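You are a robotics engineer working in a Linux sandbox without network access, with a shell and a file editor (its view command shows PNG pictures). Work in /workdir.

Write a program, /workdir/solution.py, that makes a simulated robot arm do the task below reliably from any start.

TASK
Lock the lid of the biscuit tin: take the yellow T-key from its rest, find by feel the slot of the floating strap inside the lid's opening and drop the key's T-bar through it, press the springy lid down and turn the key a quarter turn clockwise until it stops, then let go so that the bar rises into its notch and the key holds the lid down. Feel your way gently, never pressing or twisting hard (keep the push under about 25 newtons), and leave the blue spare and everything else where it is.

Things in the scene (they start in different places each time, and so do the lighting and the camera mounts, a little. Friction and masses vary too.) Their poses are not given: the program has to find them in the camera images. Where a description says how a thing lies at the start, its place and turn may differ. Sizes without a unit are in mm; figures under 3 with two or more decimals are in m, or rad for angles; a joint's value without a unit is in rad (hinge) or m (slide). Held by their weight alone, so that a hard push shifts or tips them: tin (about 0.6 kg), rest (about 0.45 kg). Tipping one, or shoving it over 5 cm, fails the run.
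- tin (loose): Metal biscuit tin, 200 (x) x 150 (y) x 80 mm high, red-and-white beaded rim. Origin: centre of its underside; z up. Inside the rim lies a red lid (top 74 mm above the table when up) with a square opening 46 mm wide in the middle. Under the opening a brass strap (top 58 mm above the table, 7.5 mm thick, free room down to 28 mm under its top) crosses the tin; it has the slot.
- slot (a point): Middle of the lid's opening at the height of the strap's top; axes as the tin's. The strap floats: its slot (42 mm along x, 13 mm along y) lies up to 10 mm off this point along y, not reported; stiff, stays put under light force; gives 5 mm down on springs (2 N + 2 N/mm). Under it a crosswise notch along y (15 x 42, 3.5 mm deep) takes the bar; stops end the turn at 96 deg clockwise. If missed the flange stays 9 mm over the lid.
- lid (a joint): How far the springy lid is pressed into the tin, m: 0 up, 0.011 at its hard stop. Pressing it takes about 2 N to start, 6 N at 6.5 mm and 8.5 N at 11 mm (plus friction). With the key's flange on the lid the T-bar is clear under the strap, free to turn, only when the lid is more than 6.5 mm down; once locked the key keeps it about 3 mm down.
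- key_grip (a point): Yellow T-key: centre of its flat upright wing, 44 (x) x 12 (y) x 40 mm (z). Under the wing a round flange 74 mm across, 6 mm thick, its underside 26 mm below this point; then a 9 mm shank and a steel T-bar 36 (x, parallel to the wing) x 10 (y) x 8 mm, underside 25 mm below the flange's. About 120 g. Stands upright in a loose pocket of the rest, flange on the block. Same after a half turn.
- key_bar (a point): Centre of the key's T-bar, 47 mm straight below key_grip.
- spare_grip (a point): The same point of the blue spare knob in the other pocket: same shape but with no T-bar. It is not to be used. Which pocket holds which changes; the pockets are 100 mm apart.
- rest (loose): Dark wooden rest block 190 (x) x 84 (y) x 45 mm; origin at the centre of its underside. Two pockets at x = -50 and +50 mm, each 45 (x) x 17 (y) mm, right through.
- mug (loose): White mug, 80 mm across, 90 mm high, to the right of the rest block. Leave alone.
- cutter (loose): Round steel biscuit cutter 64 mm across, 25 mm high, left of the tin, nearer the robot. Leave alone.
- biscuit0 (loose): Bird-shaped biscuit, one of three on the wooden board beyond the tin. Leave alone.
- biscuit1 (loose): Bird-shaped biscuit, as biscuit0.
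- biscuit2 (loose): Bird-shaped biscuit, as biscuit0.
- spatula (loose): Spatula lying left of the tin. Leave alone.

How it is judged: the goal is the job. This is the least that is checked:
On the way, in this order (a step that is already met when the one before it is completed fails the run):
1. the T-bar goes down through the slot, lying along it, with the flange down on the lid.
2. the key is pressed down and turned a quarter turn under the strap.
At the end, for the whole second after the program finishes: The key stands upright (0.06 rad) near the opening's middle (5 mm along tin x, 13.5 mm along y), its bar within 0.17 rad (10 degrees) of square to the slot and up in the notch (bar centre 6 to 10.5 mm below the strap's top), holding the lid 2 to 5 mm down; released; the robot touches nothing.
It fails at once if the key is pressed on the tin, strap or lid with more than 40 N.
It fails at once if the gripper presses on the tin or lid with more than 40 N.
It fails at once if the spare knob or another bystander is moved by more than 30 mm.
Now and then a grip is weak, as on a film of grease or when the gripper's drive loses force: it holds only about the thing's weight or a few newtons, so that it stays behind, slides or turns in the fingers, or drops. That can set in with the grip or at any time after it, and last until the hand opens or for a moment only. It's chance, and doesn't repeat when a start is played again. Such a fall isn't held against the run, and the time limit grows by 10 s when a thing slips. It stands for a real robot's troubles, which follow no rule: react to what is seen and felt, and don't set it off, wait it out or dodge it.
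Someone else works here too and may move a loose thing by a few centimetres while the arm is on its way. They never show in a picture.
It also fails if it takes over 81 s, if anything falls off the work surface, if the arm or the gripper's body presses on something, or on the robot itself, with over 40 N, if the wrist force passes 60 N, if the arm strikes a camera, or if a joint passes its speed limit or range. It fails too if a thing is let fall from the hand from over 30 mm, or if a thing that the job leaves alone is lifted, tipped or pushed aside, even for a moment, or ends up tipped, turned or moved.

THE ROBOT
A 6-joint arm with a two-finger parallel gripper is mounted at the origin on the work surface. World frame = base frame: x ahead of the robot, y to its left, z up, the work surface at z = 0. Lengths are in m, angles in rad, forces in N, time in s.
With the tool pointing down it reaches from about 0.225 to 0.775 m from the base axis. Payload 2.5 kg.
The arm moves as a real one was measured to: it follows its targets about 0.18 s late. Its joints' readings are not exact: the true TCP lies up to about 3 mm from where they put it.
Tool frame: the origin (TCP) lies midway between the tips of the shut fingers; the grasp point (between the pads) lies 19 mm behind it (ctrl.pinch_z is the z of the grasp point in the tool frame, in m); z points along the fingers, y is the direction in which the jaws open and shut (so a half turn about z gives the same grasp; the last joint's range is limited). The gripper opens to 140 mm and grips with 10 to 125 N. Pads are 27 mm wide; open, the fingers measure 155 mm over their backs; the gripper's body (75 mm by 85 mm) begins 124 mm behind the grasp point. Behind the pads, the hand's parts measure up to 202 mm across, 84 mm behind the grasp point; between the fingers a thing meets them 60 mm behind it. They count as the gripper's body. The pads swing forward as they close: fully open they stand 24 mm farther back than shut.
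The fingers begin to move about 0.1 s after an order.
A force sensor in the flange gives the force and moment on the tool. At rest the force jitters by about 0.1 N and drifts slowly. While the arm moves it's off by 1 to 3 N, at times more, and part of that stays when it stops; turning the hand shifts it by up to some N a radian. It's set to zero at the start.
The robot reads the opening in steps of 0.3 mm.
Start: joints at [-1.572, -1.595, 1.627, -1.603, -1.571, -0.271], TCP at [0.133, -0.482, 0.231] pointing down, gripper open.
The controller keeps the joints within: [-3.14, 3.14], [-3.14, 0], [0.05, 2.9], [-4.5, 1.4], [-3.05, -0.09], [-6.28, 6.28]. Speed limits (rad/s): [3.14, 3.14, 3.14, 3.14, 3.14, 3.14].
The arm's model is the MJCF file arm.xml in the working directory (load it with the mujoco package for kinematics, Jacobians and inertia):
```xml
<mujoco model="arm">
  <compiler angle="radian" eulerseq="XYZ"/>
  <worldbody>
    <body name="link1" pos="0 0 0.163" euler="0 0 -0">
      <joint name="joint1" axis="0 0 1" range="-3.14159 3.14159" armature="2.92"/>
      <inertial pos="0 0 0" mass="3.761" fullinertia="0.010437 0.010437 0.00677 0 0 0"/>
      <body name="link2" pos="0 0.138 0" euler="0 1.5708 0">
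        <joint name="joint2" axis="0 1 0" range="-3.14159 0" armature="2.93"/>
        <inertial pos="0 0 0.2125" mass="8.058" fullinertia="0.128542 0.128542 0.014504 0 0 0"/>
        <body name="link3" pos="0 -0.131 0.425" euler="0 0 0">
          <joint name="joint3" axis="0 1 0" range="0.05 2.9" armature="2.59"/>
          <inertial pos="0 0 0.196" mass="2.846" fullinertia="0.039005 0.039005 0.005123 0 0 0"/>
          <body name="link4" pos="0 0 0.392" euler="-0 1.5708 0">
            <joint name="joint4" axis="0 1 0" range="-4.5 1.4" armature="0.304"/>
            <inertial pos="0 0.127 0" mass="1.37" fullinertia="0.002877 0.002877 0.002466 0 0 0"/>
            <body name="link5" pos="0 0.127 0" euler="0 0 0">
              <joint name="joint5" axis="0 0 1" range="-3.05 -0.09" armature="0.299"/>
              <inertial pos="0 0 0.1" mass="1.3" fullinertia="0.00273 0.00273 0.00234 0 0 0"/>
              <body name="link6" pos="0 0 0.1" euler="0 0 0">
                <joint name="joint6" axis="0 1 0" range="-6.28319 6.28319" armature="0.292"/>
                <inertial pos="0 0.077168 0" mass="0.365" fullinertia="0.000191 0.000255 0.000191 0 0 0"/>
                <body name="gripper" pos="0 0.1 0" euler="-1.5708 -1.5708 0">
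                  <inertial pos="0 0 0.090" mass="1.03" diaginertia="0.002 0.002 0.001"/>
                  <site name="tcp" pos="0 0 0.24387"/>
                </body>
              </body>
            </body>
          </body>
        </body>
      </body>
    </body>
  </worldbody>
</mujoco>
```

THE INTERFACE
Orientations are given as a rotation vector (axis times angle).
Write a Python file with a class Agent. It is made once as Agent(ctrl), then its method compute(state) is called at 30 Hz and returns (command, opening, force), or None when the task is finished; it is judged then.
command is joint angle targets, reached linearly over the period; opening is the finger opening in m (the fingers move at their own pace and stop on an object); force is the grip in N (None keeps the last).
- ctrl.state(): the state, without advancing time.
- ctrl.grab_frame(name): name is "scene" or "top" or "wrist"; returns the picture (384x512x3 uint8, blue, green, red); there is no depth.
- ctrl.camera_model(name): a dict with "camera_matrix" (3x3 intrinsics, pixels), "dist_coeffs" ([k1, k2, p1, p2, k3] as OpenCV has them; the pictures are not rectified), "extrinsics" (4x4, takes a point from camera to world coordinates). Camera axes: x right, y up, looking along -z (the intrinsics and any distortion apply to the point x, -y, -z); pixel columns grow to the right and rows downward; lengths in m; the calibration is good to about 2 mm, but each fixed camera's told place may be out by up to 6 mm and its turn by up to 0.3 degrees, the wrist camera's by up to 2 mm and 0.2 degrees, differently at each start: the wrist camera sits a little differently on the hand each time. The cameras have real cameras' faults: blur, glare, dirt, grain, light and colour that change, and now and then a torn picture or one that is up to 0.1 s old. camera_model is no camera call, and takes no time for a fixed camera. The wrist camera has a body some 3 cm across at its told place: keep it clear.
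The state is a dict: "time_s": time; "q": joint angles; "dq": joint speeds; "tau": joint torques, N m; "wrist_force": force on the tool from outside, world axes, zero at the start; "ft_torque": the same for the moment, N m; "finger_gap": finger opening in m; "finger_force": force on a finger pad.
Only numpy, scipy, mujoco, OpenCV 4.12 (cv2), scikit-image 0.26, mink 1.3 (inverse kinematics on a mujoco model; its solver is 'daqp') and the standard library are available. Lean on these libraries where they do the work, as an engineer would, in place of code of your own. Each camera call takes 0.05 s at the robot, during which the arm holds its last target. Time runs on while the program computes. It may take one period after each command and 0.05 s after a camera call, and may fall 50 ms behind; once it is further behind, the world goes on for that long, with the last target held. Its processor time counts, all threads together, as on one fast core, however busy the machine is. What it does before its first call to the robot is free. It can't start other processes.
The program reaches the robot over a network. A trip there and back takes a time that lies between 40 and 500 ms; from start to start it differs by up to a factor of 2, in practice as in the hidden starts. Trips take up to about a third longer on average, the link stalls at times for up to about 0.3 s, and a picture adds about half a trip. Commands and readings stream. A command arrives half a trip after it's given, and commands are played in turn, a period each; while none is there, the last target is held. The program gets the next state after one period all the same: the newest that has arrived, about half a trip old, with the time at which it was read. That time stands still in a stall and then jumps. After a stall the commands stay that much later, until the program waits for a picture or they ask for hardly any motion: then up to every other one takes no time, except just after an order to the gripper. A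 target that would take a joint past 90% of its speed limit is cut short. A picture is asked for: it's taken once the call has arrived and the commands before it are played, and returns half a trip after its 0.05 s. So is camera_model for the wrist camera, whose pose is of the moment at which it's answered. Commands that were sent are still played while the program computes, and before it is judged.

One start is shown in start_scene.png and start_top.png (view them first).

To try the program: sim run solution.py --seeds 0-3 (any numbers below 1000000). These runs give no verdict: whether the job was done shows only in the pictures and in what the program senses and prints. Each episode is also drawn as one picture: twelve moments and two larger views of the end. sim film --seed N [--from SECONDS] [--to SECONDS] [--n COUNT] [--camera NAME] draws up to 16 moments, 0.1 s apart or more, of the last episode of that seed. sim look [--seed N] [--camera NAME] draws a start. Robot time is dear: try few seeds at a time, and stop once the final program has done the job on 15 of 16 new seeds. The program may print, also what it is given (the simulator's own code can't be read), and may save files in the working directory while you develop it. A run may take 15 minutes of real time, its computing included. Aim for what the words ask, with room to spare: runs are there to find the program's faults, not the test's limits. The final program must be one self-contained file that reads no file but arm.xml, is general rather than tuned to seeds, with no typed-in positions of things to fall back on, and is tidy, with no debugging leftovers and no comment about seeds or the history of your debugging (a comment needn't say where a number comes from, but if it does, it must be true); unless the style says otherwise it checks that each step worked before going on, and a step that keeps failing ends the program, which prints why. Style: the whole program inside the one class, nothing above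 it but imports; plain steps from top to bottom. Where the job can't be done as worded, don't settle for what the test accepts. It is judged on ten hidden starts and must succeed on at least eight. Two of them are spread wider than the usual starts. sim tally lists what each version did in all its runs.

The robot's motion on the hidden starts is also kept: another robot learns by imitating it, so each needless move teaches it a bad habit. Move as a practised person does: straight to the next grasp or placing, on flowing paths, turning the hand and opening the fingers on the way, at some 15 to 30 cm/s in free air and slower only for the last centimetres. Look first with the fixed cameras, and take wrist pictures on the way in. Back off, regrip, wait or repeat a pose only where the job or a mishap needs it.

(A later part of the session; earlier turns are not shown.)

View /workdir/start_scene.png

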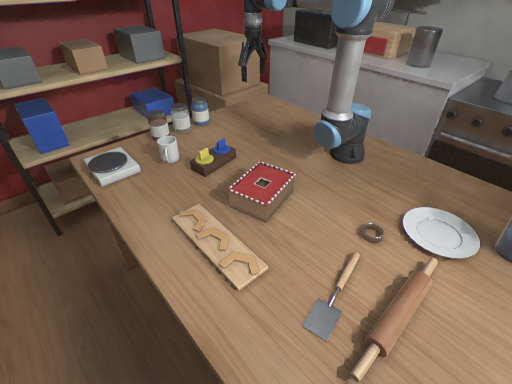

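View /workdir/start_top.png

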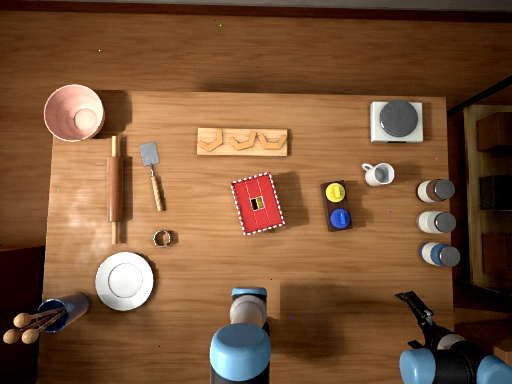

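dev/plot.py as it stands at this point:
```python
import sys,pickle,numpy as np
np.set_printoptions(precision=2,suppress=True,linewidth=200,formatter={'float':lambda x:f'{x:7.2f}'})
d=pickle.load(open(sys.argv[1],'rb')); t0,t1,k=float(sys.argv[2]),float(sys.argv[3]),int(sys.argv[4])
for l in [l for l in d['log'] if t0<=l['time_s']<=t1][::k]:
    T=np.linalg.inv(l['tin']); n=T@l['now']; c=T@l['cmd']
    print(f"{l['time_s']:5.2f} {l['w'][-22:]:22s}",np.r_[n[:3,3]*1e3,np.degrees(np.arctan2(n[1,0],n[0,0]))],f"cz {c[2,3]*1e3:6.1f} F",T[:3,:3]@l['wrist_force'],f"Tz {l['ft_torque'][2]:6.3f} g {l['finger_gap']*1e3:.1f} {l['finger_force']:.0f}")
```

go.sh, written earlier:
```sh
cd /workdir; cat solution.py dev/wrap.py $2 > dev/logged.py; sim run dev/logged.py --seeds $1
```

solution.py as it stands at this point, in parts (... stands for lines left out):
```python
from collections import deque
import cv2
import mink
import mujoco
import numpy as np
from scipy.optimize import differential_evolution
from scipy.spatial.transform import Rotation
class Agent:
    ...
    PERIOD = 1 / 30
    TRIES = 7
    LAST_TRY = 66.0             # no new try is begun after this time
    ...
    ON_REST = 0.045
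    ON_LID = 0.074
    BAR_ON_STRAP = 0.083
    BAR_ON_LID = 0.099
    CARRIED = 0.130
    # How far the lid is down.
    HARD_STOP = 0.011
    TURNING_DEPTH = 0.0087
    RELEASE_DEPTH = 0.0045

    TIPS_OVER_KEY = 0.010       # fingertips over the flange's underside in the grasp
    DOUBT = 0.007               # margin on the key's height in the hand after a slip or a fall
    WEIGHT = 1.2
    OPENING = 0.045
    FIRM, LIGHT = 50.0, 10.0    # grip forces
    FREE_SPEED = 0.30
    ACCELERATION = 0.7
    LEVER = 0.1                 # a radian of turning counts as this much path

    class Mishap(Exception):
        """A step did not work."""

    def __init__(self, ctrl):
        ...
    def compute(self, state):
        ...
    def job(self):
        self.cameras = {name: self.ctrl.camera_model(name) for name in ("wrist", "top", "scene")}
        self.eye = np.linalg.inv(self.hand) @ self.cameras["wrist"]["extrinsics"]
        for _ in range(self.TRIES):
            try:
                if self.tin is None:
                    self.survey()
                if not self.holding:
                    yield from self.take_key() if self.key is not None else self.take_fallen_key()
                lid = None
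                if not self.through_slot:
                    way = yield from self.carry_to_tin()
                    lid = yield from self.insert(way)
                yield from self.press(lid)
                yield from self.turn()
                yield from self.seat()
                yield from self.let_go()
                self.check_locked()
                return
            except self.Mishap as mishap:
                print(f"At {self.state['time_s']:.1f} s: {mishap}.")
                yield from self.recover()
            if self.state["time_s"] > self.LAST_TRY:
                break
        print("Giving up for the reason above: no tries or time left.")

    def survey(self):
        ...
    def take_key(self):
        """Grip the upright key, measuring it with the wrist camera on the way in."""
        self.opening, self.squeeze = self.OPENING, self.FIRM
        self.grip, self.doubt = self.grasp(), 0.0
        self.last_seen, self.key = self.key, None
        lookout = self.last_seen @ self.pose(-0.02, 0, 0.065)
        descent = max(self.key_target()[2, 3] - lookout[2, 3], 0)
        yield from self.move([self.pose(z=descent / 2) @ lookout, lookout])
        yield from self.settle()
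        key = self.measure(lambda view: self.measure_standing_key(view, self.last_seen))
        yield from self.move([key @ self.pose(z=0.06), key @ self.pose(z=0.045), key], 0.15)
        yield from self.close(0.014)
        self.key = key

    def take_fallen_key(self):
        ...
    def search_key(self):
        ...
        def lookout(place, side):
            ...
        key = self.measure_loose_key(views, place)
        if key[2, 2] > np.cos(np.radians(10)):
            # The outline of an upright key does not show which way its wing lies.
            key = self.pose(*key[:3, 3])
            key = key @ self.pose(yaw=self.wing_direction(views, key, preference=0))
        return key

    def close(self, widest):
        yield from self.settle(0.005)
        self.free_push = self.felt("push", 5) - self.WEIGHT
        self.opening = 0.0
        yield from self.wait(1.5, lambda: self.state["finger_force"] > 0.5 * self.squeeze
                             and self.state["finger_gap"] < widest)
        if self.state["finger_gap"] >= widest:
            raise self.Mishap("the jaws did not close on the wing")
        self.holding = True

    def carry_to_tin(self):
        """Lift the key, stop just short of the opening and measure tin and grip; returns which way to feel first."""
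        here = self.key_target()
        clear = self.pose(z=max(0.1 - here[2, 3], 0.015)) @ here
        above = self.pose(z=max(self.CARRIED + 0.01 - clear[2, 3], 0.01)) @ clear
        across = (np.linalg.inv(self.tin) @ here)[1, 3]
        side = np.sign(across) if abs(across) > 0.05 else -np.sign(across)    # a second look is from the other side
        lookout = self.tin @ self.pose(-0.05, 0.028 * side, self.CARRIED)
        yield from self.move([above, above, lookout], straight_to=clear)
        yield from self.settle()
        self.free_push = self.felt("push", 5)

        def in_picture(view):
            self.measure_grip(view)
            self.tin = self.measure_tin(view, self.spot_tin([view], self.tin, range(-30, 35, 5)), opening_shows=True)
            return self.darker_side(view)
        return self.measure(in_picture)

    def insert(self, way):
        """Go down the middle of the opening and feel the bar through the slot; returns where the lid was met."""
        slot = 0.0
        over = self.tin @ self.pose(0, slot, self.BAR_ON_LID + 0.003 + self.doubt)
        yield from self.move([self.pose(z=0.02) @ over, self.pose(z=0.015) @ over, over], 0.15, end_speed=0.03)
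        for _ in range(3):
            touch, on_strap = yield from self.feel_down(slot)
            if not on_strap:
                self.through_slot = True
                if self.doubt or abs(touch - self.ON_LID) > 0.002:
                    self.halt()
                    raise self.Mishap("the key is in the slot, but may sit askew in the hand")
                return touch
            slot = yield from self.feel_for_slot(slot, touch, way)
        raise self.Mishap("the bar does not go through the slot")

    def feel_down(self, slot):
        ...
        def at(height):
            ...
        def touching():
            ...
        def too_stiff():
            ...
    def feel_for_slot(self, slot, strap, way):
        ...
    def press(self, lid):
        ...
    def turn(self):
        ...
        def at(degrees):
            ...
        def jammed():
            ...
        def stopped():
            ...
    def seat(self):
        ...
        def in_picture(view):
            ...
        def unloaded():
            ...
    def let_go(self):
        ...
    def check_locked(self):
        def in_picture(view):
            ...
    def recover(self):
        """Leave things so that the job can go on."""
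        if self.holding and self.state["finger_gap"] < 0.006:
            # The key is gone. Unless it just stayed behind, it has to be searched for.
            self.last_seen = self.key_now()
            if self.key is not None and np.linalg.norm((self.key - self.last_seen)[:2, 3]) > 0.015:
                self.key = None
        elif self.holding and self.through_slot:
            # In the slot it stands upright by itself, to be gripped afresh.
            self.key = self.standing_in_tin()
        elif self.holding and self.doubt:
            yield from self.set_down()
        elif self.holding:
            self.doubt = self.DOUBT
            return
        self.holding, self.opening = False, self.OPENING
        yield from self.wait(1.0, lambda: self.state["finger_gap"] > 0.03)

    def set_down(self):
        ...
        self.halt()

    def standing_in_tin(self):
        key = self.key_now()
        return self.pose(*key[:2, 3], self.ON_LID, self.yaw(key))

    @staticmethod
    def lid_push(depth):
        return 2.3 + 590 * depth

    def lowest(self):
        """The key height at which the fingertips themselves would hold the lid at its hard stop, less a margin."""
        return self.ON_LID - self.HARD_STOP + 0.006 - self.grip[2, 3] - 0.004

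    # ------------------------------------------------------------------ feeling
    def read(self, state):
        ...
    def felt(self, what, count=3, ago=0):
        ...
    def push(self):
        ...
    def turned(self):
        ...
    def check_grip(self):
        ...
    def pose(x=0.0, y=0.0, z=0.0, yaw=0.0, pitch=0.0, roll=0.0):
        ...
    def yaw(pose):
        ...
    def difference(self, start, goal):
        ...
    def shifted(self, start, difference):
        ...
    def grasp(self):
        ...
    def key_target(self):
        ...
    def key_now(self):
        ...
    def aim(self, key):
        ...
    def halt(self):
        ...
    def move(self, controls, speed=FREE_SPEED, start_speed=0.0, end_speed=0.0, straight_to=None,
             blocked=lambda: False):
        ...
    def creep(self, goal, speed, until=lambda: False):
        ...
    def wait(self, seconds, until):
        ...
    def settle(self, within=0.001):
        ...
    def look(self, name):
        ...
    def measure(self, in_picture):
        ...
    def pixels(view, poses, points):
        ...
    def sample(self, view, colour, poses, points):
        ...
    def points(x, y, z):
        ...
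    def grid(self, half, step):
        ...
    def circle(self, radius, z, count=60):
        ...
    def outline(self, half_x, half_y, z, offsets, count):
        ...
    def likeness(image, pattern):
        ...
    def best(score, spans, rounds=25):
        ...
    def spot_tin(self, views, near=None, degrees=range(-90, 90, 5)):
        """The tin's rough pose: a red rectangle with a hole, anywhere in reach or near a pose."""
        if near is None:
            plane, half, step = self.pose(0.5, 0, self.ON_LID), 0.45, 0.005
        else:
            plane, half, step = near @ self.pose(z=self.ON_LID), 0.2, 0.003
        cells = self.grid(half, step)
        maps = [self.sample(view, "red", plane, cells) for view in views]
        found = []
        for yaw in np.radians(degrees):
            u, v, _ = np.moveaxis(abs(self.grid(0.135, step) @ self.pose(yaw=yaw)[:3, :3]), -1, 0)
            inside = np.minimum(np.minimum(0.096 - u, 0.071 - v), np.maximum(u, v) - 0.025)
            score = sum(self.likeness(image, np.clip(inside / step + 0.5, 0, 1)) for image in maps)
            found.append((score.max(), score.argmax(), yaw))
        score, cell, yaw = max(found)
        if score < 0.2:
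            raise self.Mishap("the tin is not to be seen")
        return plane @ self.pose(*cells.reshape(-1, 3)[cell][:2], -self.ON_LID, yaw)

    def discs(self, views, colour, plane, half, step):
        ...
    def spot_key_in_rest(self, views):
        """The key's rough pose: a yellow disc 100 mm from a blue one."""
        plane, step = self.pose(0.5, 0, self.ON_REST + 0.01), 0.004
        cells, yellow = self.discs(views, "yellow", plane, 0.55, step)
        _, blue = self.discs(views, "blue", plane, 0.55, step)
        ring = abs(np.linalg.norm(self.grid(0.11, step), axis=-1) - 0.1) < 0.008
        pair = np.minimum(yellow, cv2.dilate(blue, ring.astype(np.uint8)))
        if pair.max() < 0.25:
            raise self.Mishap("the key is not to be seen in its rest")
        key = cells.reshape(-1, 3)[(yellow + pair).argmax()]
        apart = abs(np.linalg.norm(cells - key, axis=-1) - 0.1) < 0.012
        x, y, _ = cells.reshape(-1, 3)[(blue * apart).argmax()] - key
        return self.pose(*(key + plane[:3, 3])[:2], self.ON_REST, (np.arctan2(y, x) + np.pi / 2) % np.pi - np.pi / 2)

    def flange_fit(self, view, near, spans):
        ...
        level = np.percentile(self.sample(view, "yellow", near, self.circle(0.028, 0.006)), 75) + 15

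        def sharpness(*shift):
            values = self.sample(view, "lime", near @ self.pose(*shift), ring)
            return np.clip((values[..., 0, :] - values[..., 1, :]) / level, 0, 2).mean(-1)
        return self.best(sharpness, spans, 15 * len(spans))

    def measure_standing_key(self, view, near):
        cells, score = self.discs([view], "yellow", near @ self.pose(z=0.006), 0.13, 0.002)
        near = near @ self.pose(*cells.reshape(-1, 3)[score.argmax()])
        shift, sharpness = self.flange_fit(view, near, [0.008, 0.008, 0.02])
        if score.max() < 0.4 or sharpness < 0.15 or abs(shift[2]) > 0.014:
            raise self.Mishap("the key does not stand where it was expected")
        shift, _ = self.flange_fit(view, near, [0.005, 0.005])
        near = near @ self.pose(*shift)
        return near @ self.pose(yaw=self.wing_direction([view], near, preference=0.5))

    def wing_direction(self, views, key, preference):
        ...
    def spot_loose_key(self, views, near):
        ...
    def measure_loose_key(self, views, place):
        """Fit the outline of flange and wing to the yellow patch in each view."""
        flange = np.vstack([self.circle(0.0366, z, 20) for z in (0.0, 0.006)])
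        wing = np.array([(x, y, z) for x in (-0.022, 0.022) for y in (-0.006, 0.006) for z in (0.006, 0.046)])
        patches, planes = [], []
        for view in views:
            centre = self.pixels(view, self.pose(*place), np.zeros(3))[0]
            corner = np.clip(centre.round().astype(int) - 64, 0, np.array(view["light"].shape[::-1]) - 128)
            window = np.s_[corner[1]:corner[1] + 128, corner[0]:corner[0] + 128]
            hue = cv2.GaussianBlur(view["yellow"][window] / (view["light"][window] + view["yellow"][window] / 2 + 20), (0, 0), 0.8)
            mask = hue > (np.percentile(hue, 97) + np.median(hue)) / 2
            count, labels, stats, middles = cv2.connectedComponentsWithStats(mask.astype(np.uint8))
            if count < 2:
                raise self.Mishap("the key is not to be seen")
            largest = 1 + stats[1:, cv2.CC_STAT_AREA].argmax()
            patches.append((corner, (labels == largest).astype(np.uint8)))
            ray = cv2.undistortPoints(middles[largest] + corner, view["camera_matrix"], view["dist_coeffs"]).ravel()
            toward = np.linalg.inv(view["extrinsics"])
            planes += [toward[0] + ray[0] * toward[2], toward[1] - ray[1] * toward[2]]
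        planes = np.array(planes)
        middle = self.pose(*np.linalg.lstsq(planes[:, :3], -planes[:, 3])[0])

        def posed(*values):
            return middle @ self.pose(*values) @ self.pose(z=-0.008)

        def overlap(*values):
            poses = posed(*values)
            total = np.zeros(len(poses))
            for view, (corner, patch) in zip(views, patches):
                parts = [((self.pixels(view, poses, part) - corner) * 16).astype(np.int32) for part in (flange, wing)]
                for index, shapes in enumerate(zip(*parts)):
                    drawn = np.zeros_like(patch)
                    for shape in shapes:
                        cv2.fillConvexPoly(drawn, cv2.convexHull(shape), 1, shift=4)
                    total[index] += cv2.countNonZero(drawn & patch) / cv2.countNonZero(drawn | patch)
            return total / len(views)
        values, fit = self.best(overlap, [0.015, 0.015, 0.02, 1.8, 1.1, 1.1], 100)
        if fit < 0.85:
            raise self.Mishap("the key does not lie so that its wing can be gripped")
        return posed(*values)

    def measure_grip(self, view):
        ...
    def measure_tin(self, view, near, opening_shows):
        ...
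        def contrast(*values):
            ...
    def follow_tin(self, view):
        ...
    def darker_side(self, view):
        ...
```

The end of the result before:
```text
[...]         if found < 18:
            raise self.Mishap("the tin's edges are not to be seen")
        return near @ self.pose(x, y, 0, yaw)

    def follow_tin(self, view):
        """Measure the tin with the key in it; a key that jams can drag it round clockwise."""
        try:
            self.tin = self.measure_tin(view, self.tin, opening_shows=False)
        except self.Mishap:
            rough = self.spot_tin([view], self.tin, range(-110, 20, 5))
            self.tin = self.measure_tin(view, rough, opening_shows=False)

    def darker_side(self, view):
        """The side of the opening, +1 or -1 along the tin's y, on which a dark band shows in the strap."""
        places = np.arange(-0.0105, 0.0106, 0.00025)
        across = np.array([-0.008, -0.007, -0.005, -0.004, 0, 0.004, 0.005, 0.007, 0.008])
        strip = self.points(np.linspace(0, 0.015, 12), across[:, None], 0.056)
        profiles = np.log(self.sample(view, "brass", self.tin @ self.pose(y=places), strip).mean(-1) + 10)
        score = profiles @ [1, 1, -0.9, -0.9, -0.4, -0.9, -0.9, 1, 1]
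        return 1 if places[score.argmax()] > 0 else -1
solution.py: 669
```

```bash
cd /workdir; python3 - <<'E'
s=open('solution.py').read()
def rep(a,b):
    global s
    assert s.count(a)==1,(a,s.count(a)); s=s.replace(a,b)
rep('''                if not self.holding:
                    yield from self.take_key() if self.key is not None else self.take_fallen_key()
''','''                if not self.holding and self.key is None:
                    yield from self.take_fallen_key()
                elif not self.holding:
                    yield from self.take_key()
''')
rep('''        self.last_seen, self.key = self.key, None
''','''        self.last_seen = self.key
        if not self.through_slot:
            self.key = None
''')
rep('''        yield from self.close(0.014)
        self.key = key
''','''        self.key = key
        yield from self.close(0.014)
''')
a=s.index("    def close(self"); b=s.index("    def carry_to_tin")
s=s[:a]+'''    def close(self, widest):
        def narrow():
            return self.state["finger_gap"] < widest

        def firm():
            return self.state["finger_force"] > 0.5 * self.squeeze

        yield from self.settle(0.005)
        self.free_push = self.felt("push", 5) - self.WEIGHT
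        self.opening = 0.0
        yield from self.wait(1.5, narrow)
        yield from self.wait(0.6, firm)
        if not (narrow() and firm()):
            raise self.Mishap("the jaws did not close firmly on the wing")
        self.holding = True

'''+s[b:]
rep("        for _ in range(3):\n            touch","        for _ in range(4):\n            touch")
rep("self.pose(0.5, 0, self.ON_LID), 0.45","self.pose(self.MID_REACH, 0, self.ON_LID), 0.45")
rep("self.pose(0.5, 0, self.ON_REST + 0.01)","self.pose(self.MID_REACH, 0, self.ON_REST + 0.01)")
rep("    FREE_SPEED = 0.30\n","    MID_REACH = 0.5             # the fixed cameras search the table all round this distance ahead\n    FREE_SPEED = 0.30\n")
rep("    WEIGHT = 1.2\n    OPENING = 0.045\n","    WEIGHT = 1.2                # of the key\n    OPENING = 0.045             # narrow enough to pass between the rest and its neighbours\n")
rep('''            hue = cv2.GaussianBlur(view["yellow"][window] / (view["light"][window] + view["yellow"][window] / 2 + 20), (0, 0), 0.8)
''','''            yellow = view["yellow"][window]
            hue = cv2.GaussianBlur(yellow / (view["light"][window] + yellow / 2 + 20), (0, 0), 0.8)
''')
rep('''        planes = np.array(planes)
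''','''
        # The fit starts where the lines of sight through the patches' middles meet.
        planes = np.array(planes)
''')
rep('''    def measure_standing_key(self, view, near):
''','''    def measure_standing_key(self, view, near):
        """The pose of an upright key at about the height of this pose."""
''')
rep('''    def lid_push(depth):
''','''    def lid_push(depth):
        """The force that it takes to press the lid this far down."""
''')
rep("would hold the lid at its hard stop, less a margin.","would hold the lid at its stop, less a margin.")
rep('''        yield from self.settle(0.005)''','''        yield from self.settle(0.005)    # the arm arrives before the fingers do''')
open('solution.py','w').write(s)
E
sed -n '/def recover/,/def wait/p' solution.py; awk 'length>120{print FILENAME": "FNR}' solution.py; grep -n print solution.py
cat > dev/drop.py <<'E'
_B2=Agent
class Agent(_B2):
    left=None
    def measure_loose_key(s,v,p):
        k=super().measure_loose_key(v,p); print('loose',k[:3,3],np.degrees(Rotation.from_matrix(k[:3,:3]).as_euler('ZYX'))); return k
    def compute(s,st):
        r=super().compute(st)
        if r is None: return r
        if s.left is None and s.holding:
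            a=s.key[:2,3]; b=s.tin[:2,3]; gone=np.linalg.norm(s.key_now()[:2,3]-a)
            k=int(a[0]*1e5)%3
            if [gone>0.01, s.key_now()[2,3]>0.075,'insert' in s.where()][k]: s.left=8; print('DROP',k,st['time_s'])
        if s.left:
            s.left-=1; return r[0],0.02,r[2]
        return r
E
bash dev/go.sh 25-28 dev/drop.py
```

```text
    def recover(self):
        """Leave things so that the job can go on."""
        if self.holding and self.state["finger_gap"] < 0.006:
            # The key is gone. Unless it just stayed behind, it has to be searched for.
            self.last_seen = self.key_now()
            if self.key is not None and np.linalg.norm((self.key - self.last_seen)[:2, 3]) > 0.015:
                self.key = None
        elif self.holding and self.through_slot:
            # In the slot it stands upright by itself, to be gripped afresh.
            self.key = self.standing_in_tin()
        elif self.holding and self.doubt:
            yield from self.set_down()
        elif self.holding:
            self.doubt = self.DOUBT
            return
        self.holding, self.opening = False, self.OPENING
        yield from self.wait(1.0, lambda: self.state["finger_gap"] > 0.03)

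    def set_down(self):
        """Lower a badly held key onto the lid, beside the opening."""
        self.holding, self.key = False, None
        self.last_seen = self.tin @ self.pose(-0.058, 0, self.BAR_ON_LID)
        here = self.key_target()
        clear = self.pose(z=max(self.CARRIED + 0.01 - here[2, 3], 0)) @ here
        try:
            yield from self.move([self.pose(z=0.04) @ self.last_seen], 0.15, straight_to=clear)
        except self.Mishap as mishap:
            print(f"Setting the key down: {mishap}.")
        yield from self.settle()
        self.free_push = self.felt("push", 5)
        yield from self.creep(self.pose(z=-0.06) @ self.key_target(), 0.02, lambda: self.push() > 2.5)
        self.halt()

    def standing_in_tin(self):
        key = self.key_now()
        return self.pose(*key[:2, 3], self.ON_LID, self.yaw(key))

    @staticmethod
    def lid_push(depth):
        """The force that it takes to press the lid this far down."""
        return 2.3 + 590 * depth

    def lowest(self):
        """The key height at which the fingertips themselves would hold the lid at its stop, less a margin."""
        return self.ON_LID - self.HARD_STOP + 0.006 - self.grip[2, 3] - 0.004

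    # ------------------------------------------------------------------ feeling

    def read(self, state):
        self.state = state
        self.measured.update(state["q"])
        self.hand = self.measured.get_transform_frame_to_world("tcp", "site").as_matrix()
        self.stalled = bool(self.history) and state["time_s"] == self.history[-1]["time"]
        if not self.stalled:
            height = self.key_now()[2, 3] if self.history else 0.0
            self.history.append({"time": state["time_s"], "height": height,
                                 "push": state["wrist_force"][2], "twist": state["ft_torque"][2]})

    def felt(self, what, count=3, ago=0):
        return np.mean([past[what] for past in list(self.history)[::-1][ago:ago + count]])

    def push(self):
        return self.felt("push") - self.free_push

    def turned(self):
        """Degrees clockwise from the slot's direction."""
        return -np.degrees(self.yaw(np.linalg.inv(self.tin) @ self.key_now()))

    def check_grip(self):
        if self.holding and self.state["finger_gap"] < 0.006:
            raise self.Mishap("the key slipped out of the hand")
        if self.holding and self.through_slot:
            if self.state["finger_gap"] > 0.016 or self.state["finger_force"] < 0.3 * self.squeeze:
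                self.halt()
                raise self.Mishap("the grip has become too weak to turn the key")

    # ------------------------------------------------------------------- moving

    @staticmethod
    def pose(x=0.0, y=0.0, z=0.0, yaw=0.0, pitch=0.0, roll=0.0):
        """A pose, or a stack of poses if the arguments are arrays."""
        values = np.stack(np.broadcast_arrays(x, y, z, yaw, pitch, roll), -1).astype(float)
        poses = np.zeros(values.shape[:-1] + (4, 4))
        poses[..., :3, :3] = Rotation.from_euler("ZYX", values[..., 3:]).as_matrix()
        poses[..., :3, 3] = values[..., :3]
        poses[..., 3, 3] = 1
        return poses

    @staticmethod
    def yaw(pose):
        return np.arctan2(pose[1, 0], pose[0, 0])

    def difference(self, start, goal):
        """Shift and turn from one pose to another, in world axes, as six lengths."""
        turn = Rotation.from_matrix(goal[:3, :3] @ start[:3, :3].T).as_rotvec()
        return np.r_[goal[:3, 3] - start[:3, 3], self.LEVER * turn]

    def shifted(self, start, difference):
        pose = start.copy()
        pose[:3, 3] += difference[:3]
        pose[:3, :3] = Rotation.from_rotvec(difference[3:] / self.LEVER).as_matrix() @ start[:3, :3]
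        return pose

    def grasp(self):
        return self.pose(z=self.TIPS_OVER_KEY, roll=np.pi)

    def key_target(self):
        return self.target @ np.linalg.inv(self.grip)

    def key_now(self):
        return self.hand @ np.linalg.inv(self.grip)

    def aim(self, key):
        """Set the joint targets that bring the key to this pose."""
        self.target = key @ self.grip
        self.reach.set_target(mink.SE3.from_matrix(self.target))
        for _ in range(2):
            self.planned.integrate_inplace(mink.solve_ik(self.planned, [self.reach], 1.0, "daqp", 1e-9), 1.0)

    def halt(self):
        """Take back the targets that the arm has not reached yet."""
        self.aim(self.key_now())

    def move(self, controls, speed=FREE_SPEED, start_speed=0.0, end_speed=0.0, straight_to=None,
             blocked=lambda: False):
        """Follow a Bezier curve with these control poses, after an optional straight piece."""
        start = self.key_target()
        most = np.linalg.norm(self.state["wrist_force"]) + 12
        first = start if straight_to is None else straight_to
        points = np.array([self.difference(start, pose) for pose in [first] + controls])[:, None]
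        share = np.linspace(0, 1, 200)[:, None]
        while len(points) > 1:
            points = points[:-1] * (1 - share) + points[1:] * share
        path = np.vstack([np.zeros(6), points[0]])
        along = np.r_[0, np.cumsum(np.linalg.norm(np.diff(path, axis=0), axis=1))]
        done, now = 0.0, start_speed
        while done < along[-1] - 1e-6:
            self.check_grip()
            if np.linalg.norm(self.state["wrist_force"]) > most or blocked():
                self.halt()
                raise self.Mishap("the way is blocked")
            braking = np.sqrt(end_speed ** 2 + 2 * self.ACCELERATION * (along[-1] - done))
            now = min(speed, now + self.ACCELERATION * self.PERIOD, braking)
            done += now * self.PERIOD
            self.aim(self.shifted(start, np.array([np.interp(done, along, column) for column in path.T])))
            yield

    def creep(self, goal, speed, until=lambda: False):
        """Go slowly and straight to the goal, never ahead of the readings; True if `until` ended it."""
        start = self.key_target()
        way = self.difference(start, goal)
        count = int(np.ceil(np.linalg.norm(way) / (speed * self.PERIOD) - 1e-6))
        for step in range(1, count + 1):
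            while self.stalled:
                yield
            self.check_grip()
            if until():
                return True
            self.aim(self.shifted(start, way * step / count))
            yield
        return False

    def wait(self, seconds, until):
100:                print(f"At {self.state['time_s']:.1f} s: {mishap}.")
104:        print("Giving up for the reason above: no tries or time left.")
329:            print(f"The lid felt locked, but the last picture could not confirm it: {mishap}.")
335:        print(f"The lid is locked: the key stands {stands}.")
364:            print(f"Setting the key down: {mishap}.")
seed 25: ran (36.39 s, 0.85 s of it while the program computed)
  peaks (forces smoothed over 0.04 s; joint_speed as a share of its limit): {'wrist_N': 33.84, 'joint_speed': 0.41}
  printed:
    DROP 2 5.7083
    At 6.6 s: the bar landed on the lid.
    At 6.7 s: the way is blocked.
    loose [ 0.403 -0.044  0.094] [-28.6     8.051 -10.943]
    At 22.6 s: the key is in the slot, but may sit askew in the hand.
    The lid is locked: the key stands (0.8, -5.1) mm from the middle, turned 90 degrees.
    LOG dev/runs/220312901345920_1579.pkl
seed 26: ran (20.92 s, 0.78 s of it while the program computed)
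  peaks (forces smoothed over 0.04 s; joint_speed as a share of its limit): {'wrist_N': 50.73, 'joint_speed': 0.29}
  printed:
    DROP 0 4.475
    At 5.2 s: the key slipped out of the hand.
    loose [ 0.476 -0.137  0.026] [-6.329  4.723 48.094]
    At 12.5 s: the way is blocked.
    At 12.6 s: the way is blocked.
    At 12.6 s: the way is blocked.
    loose [ 0.476 -0.137  0.026] [-8.494  5.339 46.628]
    At 19.5 s: the way is blocked.
    At 19.5 s: the way is blocked.
    At 19.6 s: the way is blocked.
    Giving up for the reason above: no tries or time left.
    LOG dev/runs/220298377974052_1580.pkl
seed 27: ran (34.08 s, 0.75 s of it while the program computed)
  peaks (forces smoothed over 0.04 s; joint_speed as a share of its limit): {'wrist_N': 14.03, 'joint_speed': 0.41}; upsets: ['tin was moved 32 mm at 5.2 s']
  printed:
    DROP 0 4.925
    At 5.6 s: the key slipped out of the hand.
    loose [ 0.541 -0.139  0.017] [-47.594  -5.987 -38.578]
    At 21.0 s: the key is in the slot, but may sit askew in the hand.
    The lid is locked: the key stands (0.8, 10.2) mm from the middle, turned 87 degrees.
    LOG dev/runs/220311484137096_1581.pkl
seed 28: ran (33.75 s, 0.75 s of it while the program computed)
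  peaks (forces smoothed over 0.04 s; joint_speed as a share of its limit): {'wrist_N': 14.63, 'joint_speed': 0.42}
  printed:
    DROP 0 4.7583
    At 5.3 s: the key slipped out of the hand.
    loose [ 0.437 -0.079  0.017] [ 14.459  -2.627 -42.076]
    At 21.8 s: the key is in the slot, but may sit askew in the hand.
    The lid is locked: the key stands (1.0, 9.8) mm from the middle, turned 90 degrees.
    LOG dev/runs/220309152977029_1583.pkl
seed 25 drawn, picture: /workdir/pics/film_29_25.png
seed 26 drawn, picture: /workdir/pics/film_29_26.png
seed 27 drawn, picture: /workdir/pics/film_29_27.png
seed 28 drawn, picture: /workdir/pics/film_29_28.png
4 run
```

View /workdir/pics/film_29_26.png

```bash
cd /workdir; python3 dev/plot.py dev/runs/220298377974052_1580.pkl 11.9 13.2 1| cut -c1-140; echo; python3 dev/plot.py dev/runs/220312901345920_1579.pkl 5.6 7.4 2| cut -c1-140
```

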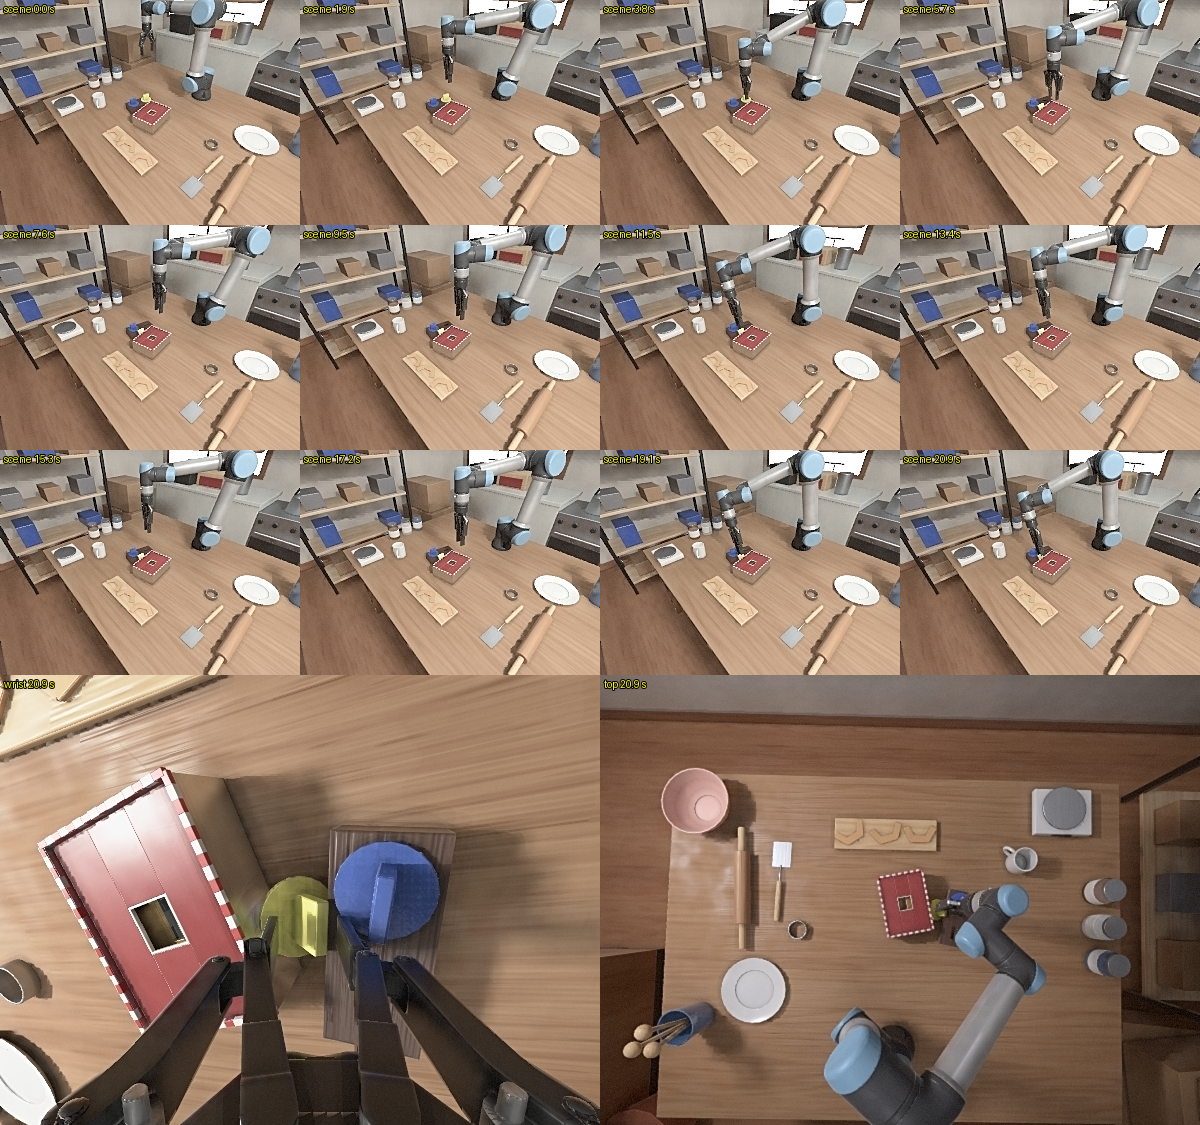

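```text
11.91 take_fallen_key/move   [ -40.84 -122.95   50.73  -16.33] cz   43.6 F [   0.19    1.30    0.28] Tz -0.041 g 45.1 0
11.94 take_fallen_key/move   [ -40.84 -122.65   49.77  -16.33] cz   42.6 F [   0.14    0.95    0.66] Tz -0.016 g 45.1 0
11.97 take_fallen_key/move   [ -40.83 -122.33   48.80  -16.33] cz   41.7 F [   0.08    0.61    0.73] Tz -0.030 g 45.1 0
12.01 take_fallen_key/move   [ -40.83 -122.04   47.86  -16.33] cz   40.7 F [   0.43    0.93    0.59] Tz -0.022 g 45.1 0
12.04 take_fallen_key/move   [ -40.81 -121.73   46.90  -16.33] cz   39.8 F [  -0.54    0.95   -0.26] Tz -0.028 g 45.1 0
12.07 take_fallen_key/move   [ -40.80 -121.44   45.95  -16.33] cz   38.8 F [  -0.29    0.76    0.03] Tz -0.042 g 45.1 0
12.11 take_fallen_key/move   [ -40.79 -121.13   44.99  -16.33] cz   37.9 F [  -0.32    1.13    0.51] Tz -0.050 g 45.1 0
12.14 take_fallen_key/move   [ -40.80 -120.83   44.03  -16.33] cz   36.9 F [  -0.57    1.16   -0.01] Tz -0.037 g 45.1 0
12.18 take_fallen_key/move   [ -40.77 -120.52   43.10  -16.33] cz   35.9 F [  -0.00    1.10   -0.10] Tz -0.036 g 45.1 0
12.21 take_fallen_key/move   [ -40.77 -120.22   42.14  -16.33] cz   35.0 F [   0.34    1.39   -0.13] Tz -0.044 g 45.1 0
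12.24 take_fallen_key/move   [ -40.75 -119.92   41.20  -16.33] cz   34.0 F [  -0.54    0.90    0.25] Tz -0.022 g 45.1 0
12.28 take_fallen_key/move   [ -40.74 -119.60   40.23  -16.33] cz   33.1 F [  -0.07    0.64    0.18] Tz -0.021 g 45.1 0
12.31 take_fallen_key/move   [ -40.75 -119.29   39.28  -16.33] cz   32.1 F [  -0.10    0.67    0.24] Tz -0.047 g 45.1 0
12.34 take_fallen_key/move   [ -40.75 -119.00   38.31  -16.33] cz   31.2 F [   0.01    0.70    0.34] Tz -0.020 g 45.1 0
12.38 take_fallen_key/move   [ -40.73 -118.68   37.37  -16.33] cz   30.2 F [  -0.10    0.71   -0.61] Tz -0.038 g 45.1 0
12.41 take_fallen_key/move   [ -40.72 -118.39   36.43  -16.33] cz   29.3 F [   0.25    0.70   -0.28] Tz -0.037 g 45.1 0
12.44 take_fallen_key/move   [ -40.71 -118.07   35.47  -16.33] cz   28.3 F [  -0.33    0.84    0.53] Tz -0.043 g 45.1 0
12.47 take_fallen_key/move   [ -40.72 -117.77   34.51  -16.33] cz   27.4 F [   0.23    0.83    0.05] Tz -0.020 g 45.1 0
12.51 take_fallen_key/move   [ -40.65 -117.65   33.64  -16.33] cz   26.4 F [  -1.69   -1.77   12.17] Tz  0.125 g 45.1 6
12.54 en_key/search_key/move [ -40.66 -122.39   47.77  -16.34] cz   48.5 F [  -5.72   -0.96   25.27] Tz  0.430 g 45.1 12
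12.57 en_key/search_key/move [ -40.59 -122.45   47.32  -16.35] cz   48.1 F [  -9.65   -1.02   37.24] Tz  0.706 g 45.1 18
12.61 en_key/search_key/move [ -40.51 -122.49   46.93  -16.37] cz   47.7 F [ -13.07   -0.27   48.94] Tz  0.961 g 45.1 24
12.64 en_key/search_key/move [ -40.45 -122.54   46.65  -16.38] cz   49.2 F [ -15.37    0.28   55.80] Tz  1.099 g 45.1 28
12.68 en_key/search_key/move [ -40.49 -122.55   46.86  -16.38] cz   51.4 F [ -12.84    1.29   44.79] Tz  0.944 g 45.1 22
12.71 en_key/search_key/move [ -40.48 -122.63   47.25  -16.38] cz   54.3 F [  -8.70    1.66   32.86] Tz  0.610 g 45.1 16
12.73 en_key/search_key/move [ -40.40 -122.65   47.50  -16.38] cz   58.1 F [  -7.08    2.25   26.74] Tz  0.497 g 45.1 13
12.78 en_key/search_key/move [ -40.39 -122.68   47.90  -16.37] cz   62.5 F [  -4.30    2.32   17.28] Tz  0.299 g 45.1 8
12.81 en_key/search_key/move [ -40.45 -122.74   48.43  -16.37] cz   67.7 F [  -1.55    2.94    6.24] Tz  0.073 g 45.1 3
12.84 en_key/search_key/move [ -40.53 -122.91   49.23  -16.36] cz   73.6 F [  -0.09    1.02   -0.54] Tz -0.017 g 45.1 0
12.88 en_key/search_key/move [ -40.63 -123.40   50.65  -16.36] cz   80.3 F [  -0.27    1.08   -1.32] Tz -0.010 g 45.1 0
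12.91 en_key/search_key/move [ -40.71 -124.10   52.77  -16.36] cz   87.8 F [  -0.05    1.25   -1.81] Tz -0.030 g 45.1 0
12.94 en_key/search_key/move [ -40.73 -125.05   55.60  -16.36] cz   95.9 F [  -0.86    1.77   -1.52] Tz -0.018 g 45.1 0
12.97 en_key/search_key/move [ -40.73 -126.21   59.10  -16.36] cz  103.7 F [  -0.36    1.59   -1.02] Tz -0.038 g 45.1 0
13.01 en_key/search_key/move [ -40.74 -127.58   63.31  -16.36] cz  111.3 F [   0.09    0.83   -1.18] Tz -0.048 g 45.1 0
13.04 en_key/search_key/move [ -40.79 -129.06   68.21  -16.37] cz  118.1 F [   0.62   -0.04   -1.07] Tz -0.054 g 45.1 0
13.07 en_key/search_key/move [ -41.03 -130.29   73.80  -16.43] cz  124.5 F [   0.59   -1.08   -1.10] Tz -0.059 g 45.1 0
13.11 en_key/search_key/move [ -41.77 -130.83   79.97  -16.55] cz  130.6 F [   1.71   -1.56   -0.58] Tz -0.060 g 45.1 0
13.14 en_key/search_key/move [ -43.16 -130.41   86.59  -16.78] cz  136.3 F [   2.08   -0.61   -0.78] Tz -0.069 g 45.1 0
13.18 en_key/search_key/move [ -45.35 -128.92   93.43  -17.11] cz  141.9 F [   1.40   -0.49   -0.25] Tz -0.092 g 45.1 0

 5.61 rry_to_tin/settle/wait [ -49.53  -30.22  130.04    0.02] cz  130.0 F [   0.09   -0.48   -1.17] Tz  0.011 g 10.4 51
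 5.67 rry_to_tin/settle/wait [ -49.81  -29.07  129.98    0.02] cz  130.0 F [   0.00   -0.17   -0.60] Tz  0.030 g 10.4 51
 5.96 insert/move            [ -54.81  -23.75  129.91   -2.85] cz  129.7 F [  -0.17   -0.03   -0.67] Tz -0.009 g 10.4 51
 6.03 insert/move            [ -54.81  -23.72  129.93   -2.85] cz  128.9 F [  -0.22   -0.45   -0.63] Tz  0.006 g 10.4 51
 6.09 insert/move            [ -54.59  -23.61  129.89   -2.84] cz  127.7 F [  -0.99   -0.24   -0.91] Tz -0.010 g 11.4 26
 6.16 insert/move            [ -53.24  -23.09  129.75   -2.78] cz  126.0 F [  -0.90   -0.10    0.32] Tz -0.004 g 19.6 0
 6.22 insert/move            [ -50.09  -21.76  129.38   -2.61] cz  124.1 F [  -1.38    0.21    1.28] Tz  0.008 g 20.0 0
 6.29 insert/move            [ -44.80  -19.55  128.60   -2.34] cz  121.5 F [  -1.05   -0.28    0.72] Tz -0.008 g 20.0 0
 6.36 insert/move            [ -37.84  -16.63  127.44   -1.98] cz  117.3 F [   0.07    0.00   -0.33] Tz -0.003 g 19.0 0
 6.42 insert/move            [ -29.88  -13.25  125.91   -1.56] cz  109.5 F [  -0.59   -0.10    2.25] Tz -0.009 g 8.3 51
 6.49 insert/move            [ -21.45   -9.73  123.83   -1.13] cz  103.3 F [  -1.20   -0.83    4.68] Tz -0.011 g 8.3 51
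 6.56 carry_to_tin/move      [ -13.25   -6.34  120.53   -0.71] cz  121.3 F [  -0.72   -0.31    6.22] Tz -0.004 g 8.3 52
 6.62 carry_to_tin/move      [  -7.07   -3.69  115.46   -0.39] cz  125.2 F [  -1.48   -2.34   10.98] Tz  0.012 g 8.3 53
 6.69 recover/set_down/move  [  -2.24   -2.89  113.10   -0.24] cz  116.0 F [   6.13    0.26   37.46] Tz  0.021 g 8.3 56
 6.76 recover/set_down/move  [  -5.80   -3.76  115.30   -0.37] cz  121.4 F [   0.71   -0.28    6.03] Tz -0.006 g 8.3 52
 6.83 recover/set_down/move  [  -6.87   -4.11  117.38   -0.42] cz  130.0 F [  -0.21   -0.32    7.18] Tz -0.005 g 8.3 52
 6.89 recover/set_down/move  [  -6.02   -3.83  117.74   -0.38] cz  140.0 F [  -0.92   -0.10    5.45] Tz -0.001 g 8.3 52
 6.96 recover/set_down/move  [  -5.22   -3.50  120.01   -0.34] cz  139.8 F [  -0.40   -0.27    3.07] Tz -0.009 g 8.3 52
 7.03 recover/set_down/move  [  -4.68   -3.27  125.11   -0.31] cz  139.6 F [  -0.12   -0.71   -0.20] Tz  0.011 g 8.3 52
 7.09 recover/set_down/move  [  -5.42   -3.19  131.22   -0.29] cz  139.4 F [   1.19   -0.22   -1.14] Tz -0.009 g 8.3 51
 7.16 recover/set_down/move  [  -9.83   -2.87  135.23   -0.26] cz  139.3 F [   1.89    0.26   -1.02] Tz -0.000 g 8.3 51
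 7.22 recover/set_down/move  [ -16.83   -2.42  137.46   -0.21] cz  139.1 F [   2.58   -0.36    0.13] Tz  0.014 g 8.3 51
 7.29 recover/set_down/move  [ -25.36   -1.93  138.53   -0.17] cz  139.0 F [   0.86    0.70    0.51] Tz -0.012 g 8.3 51
 7.36 r/set_down/settle/wait [ -34.51   -1.40  139.00   -0.12] cz  139.0 F [  -0.02   -0.72   -0.94] Tz  0.003 g 8.3 51
```

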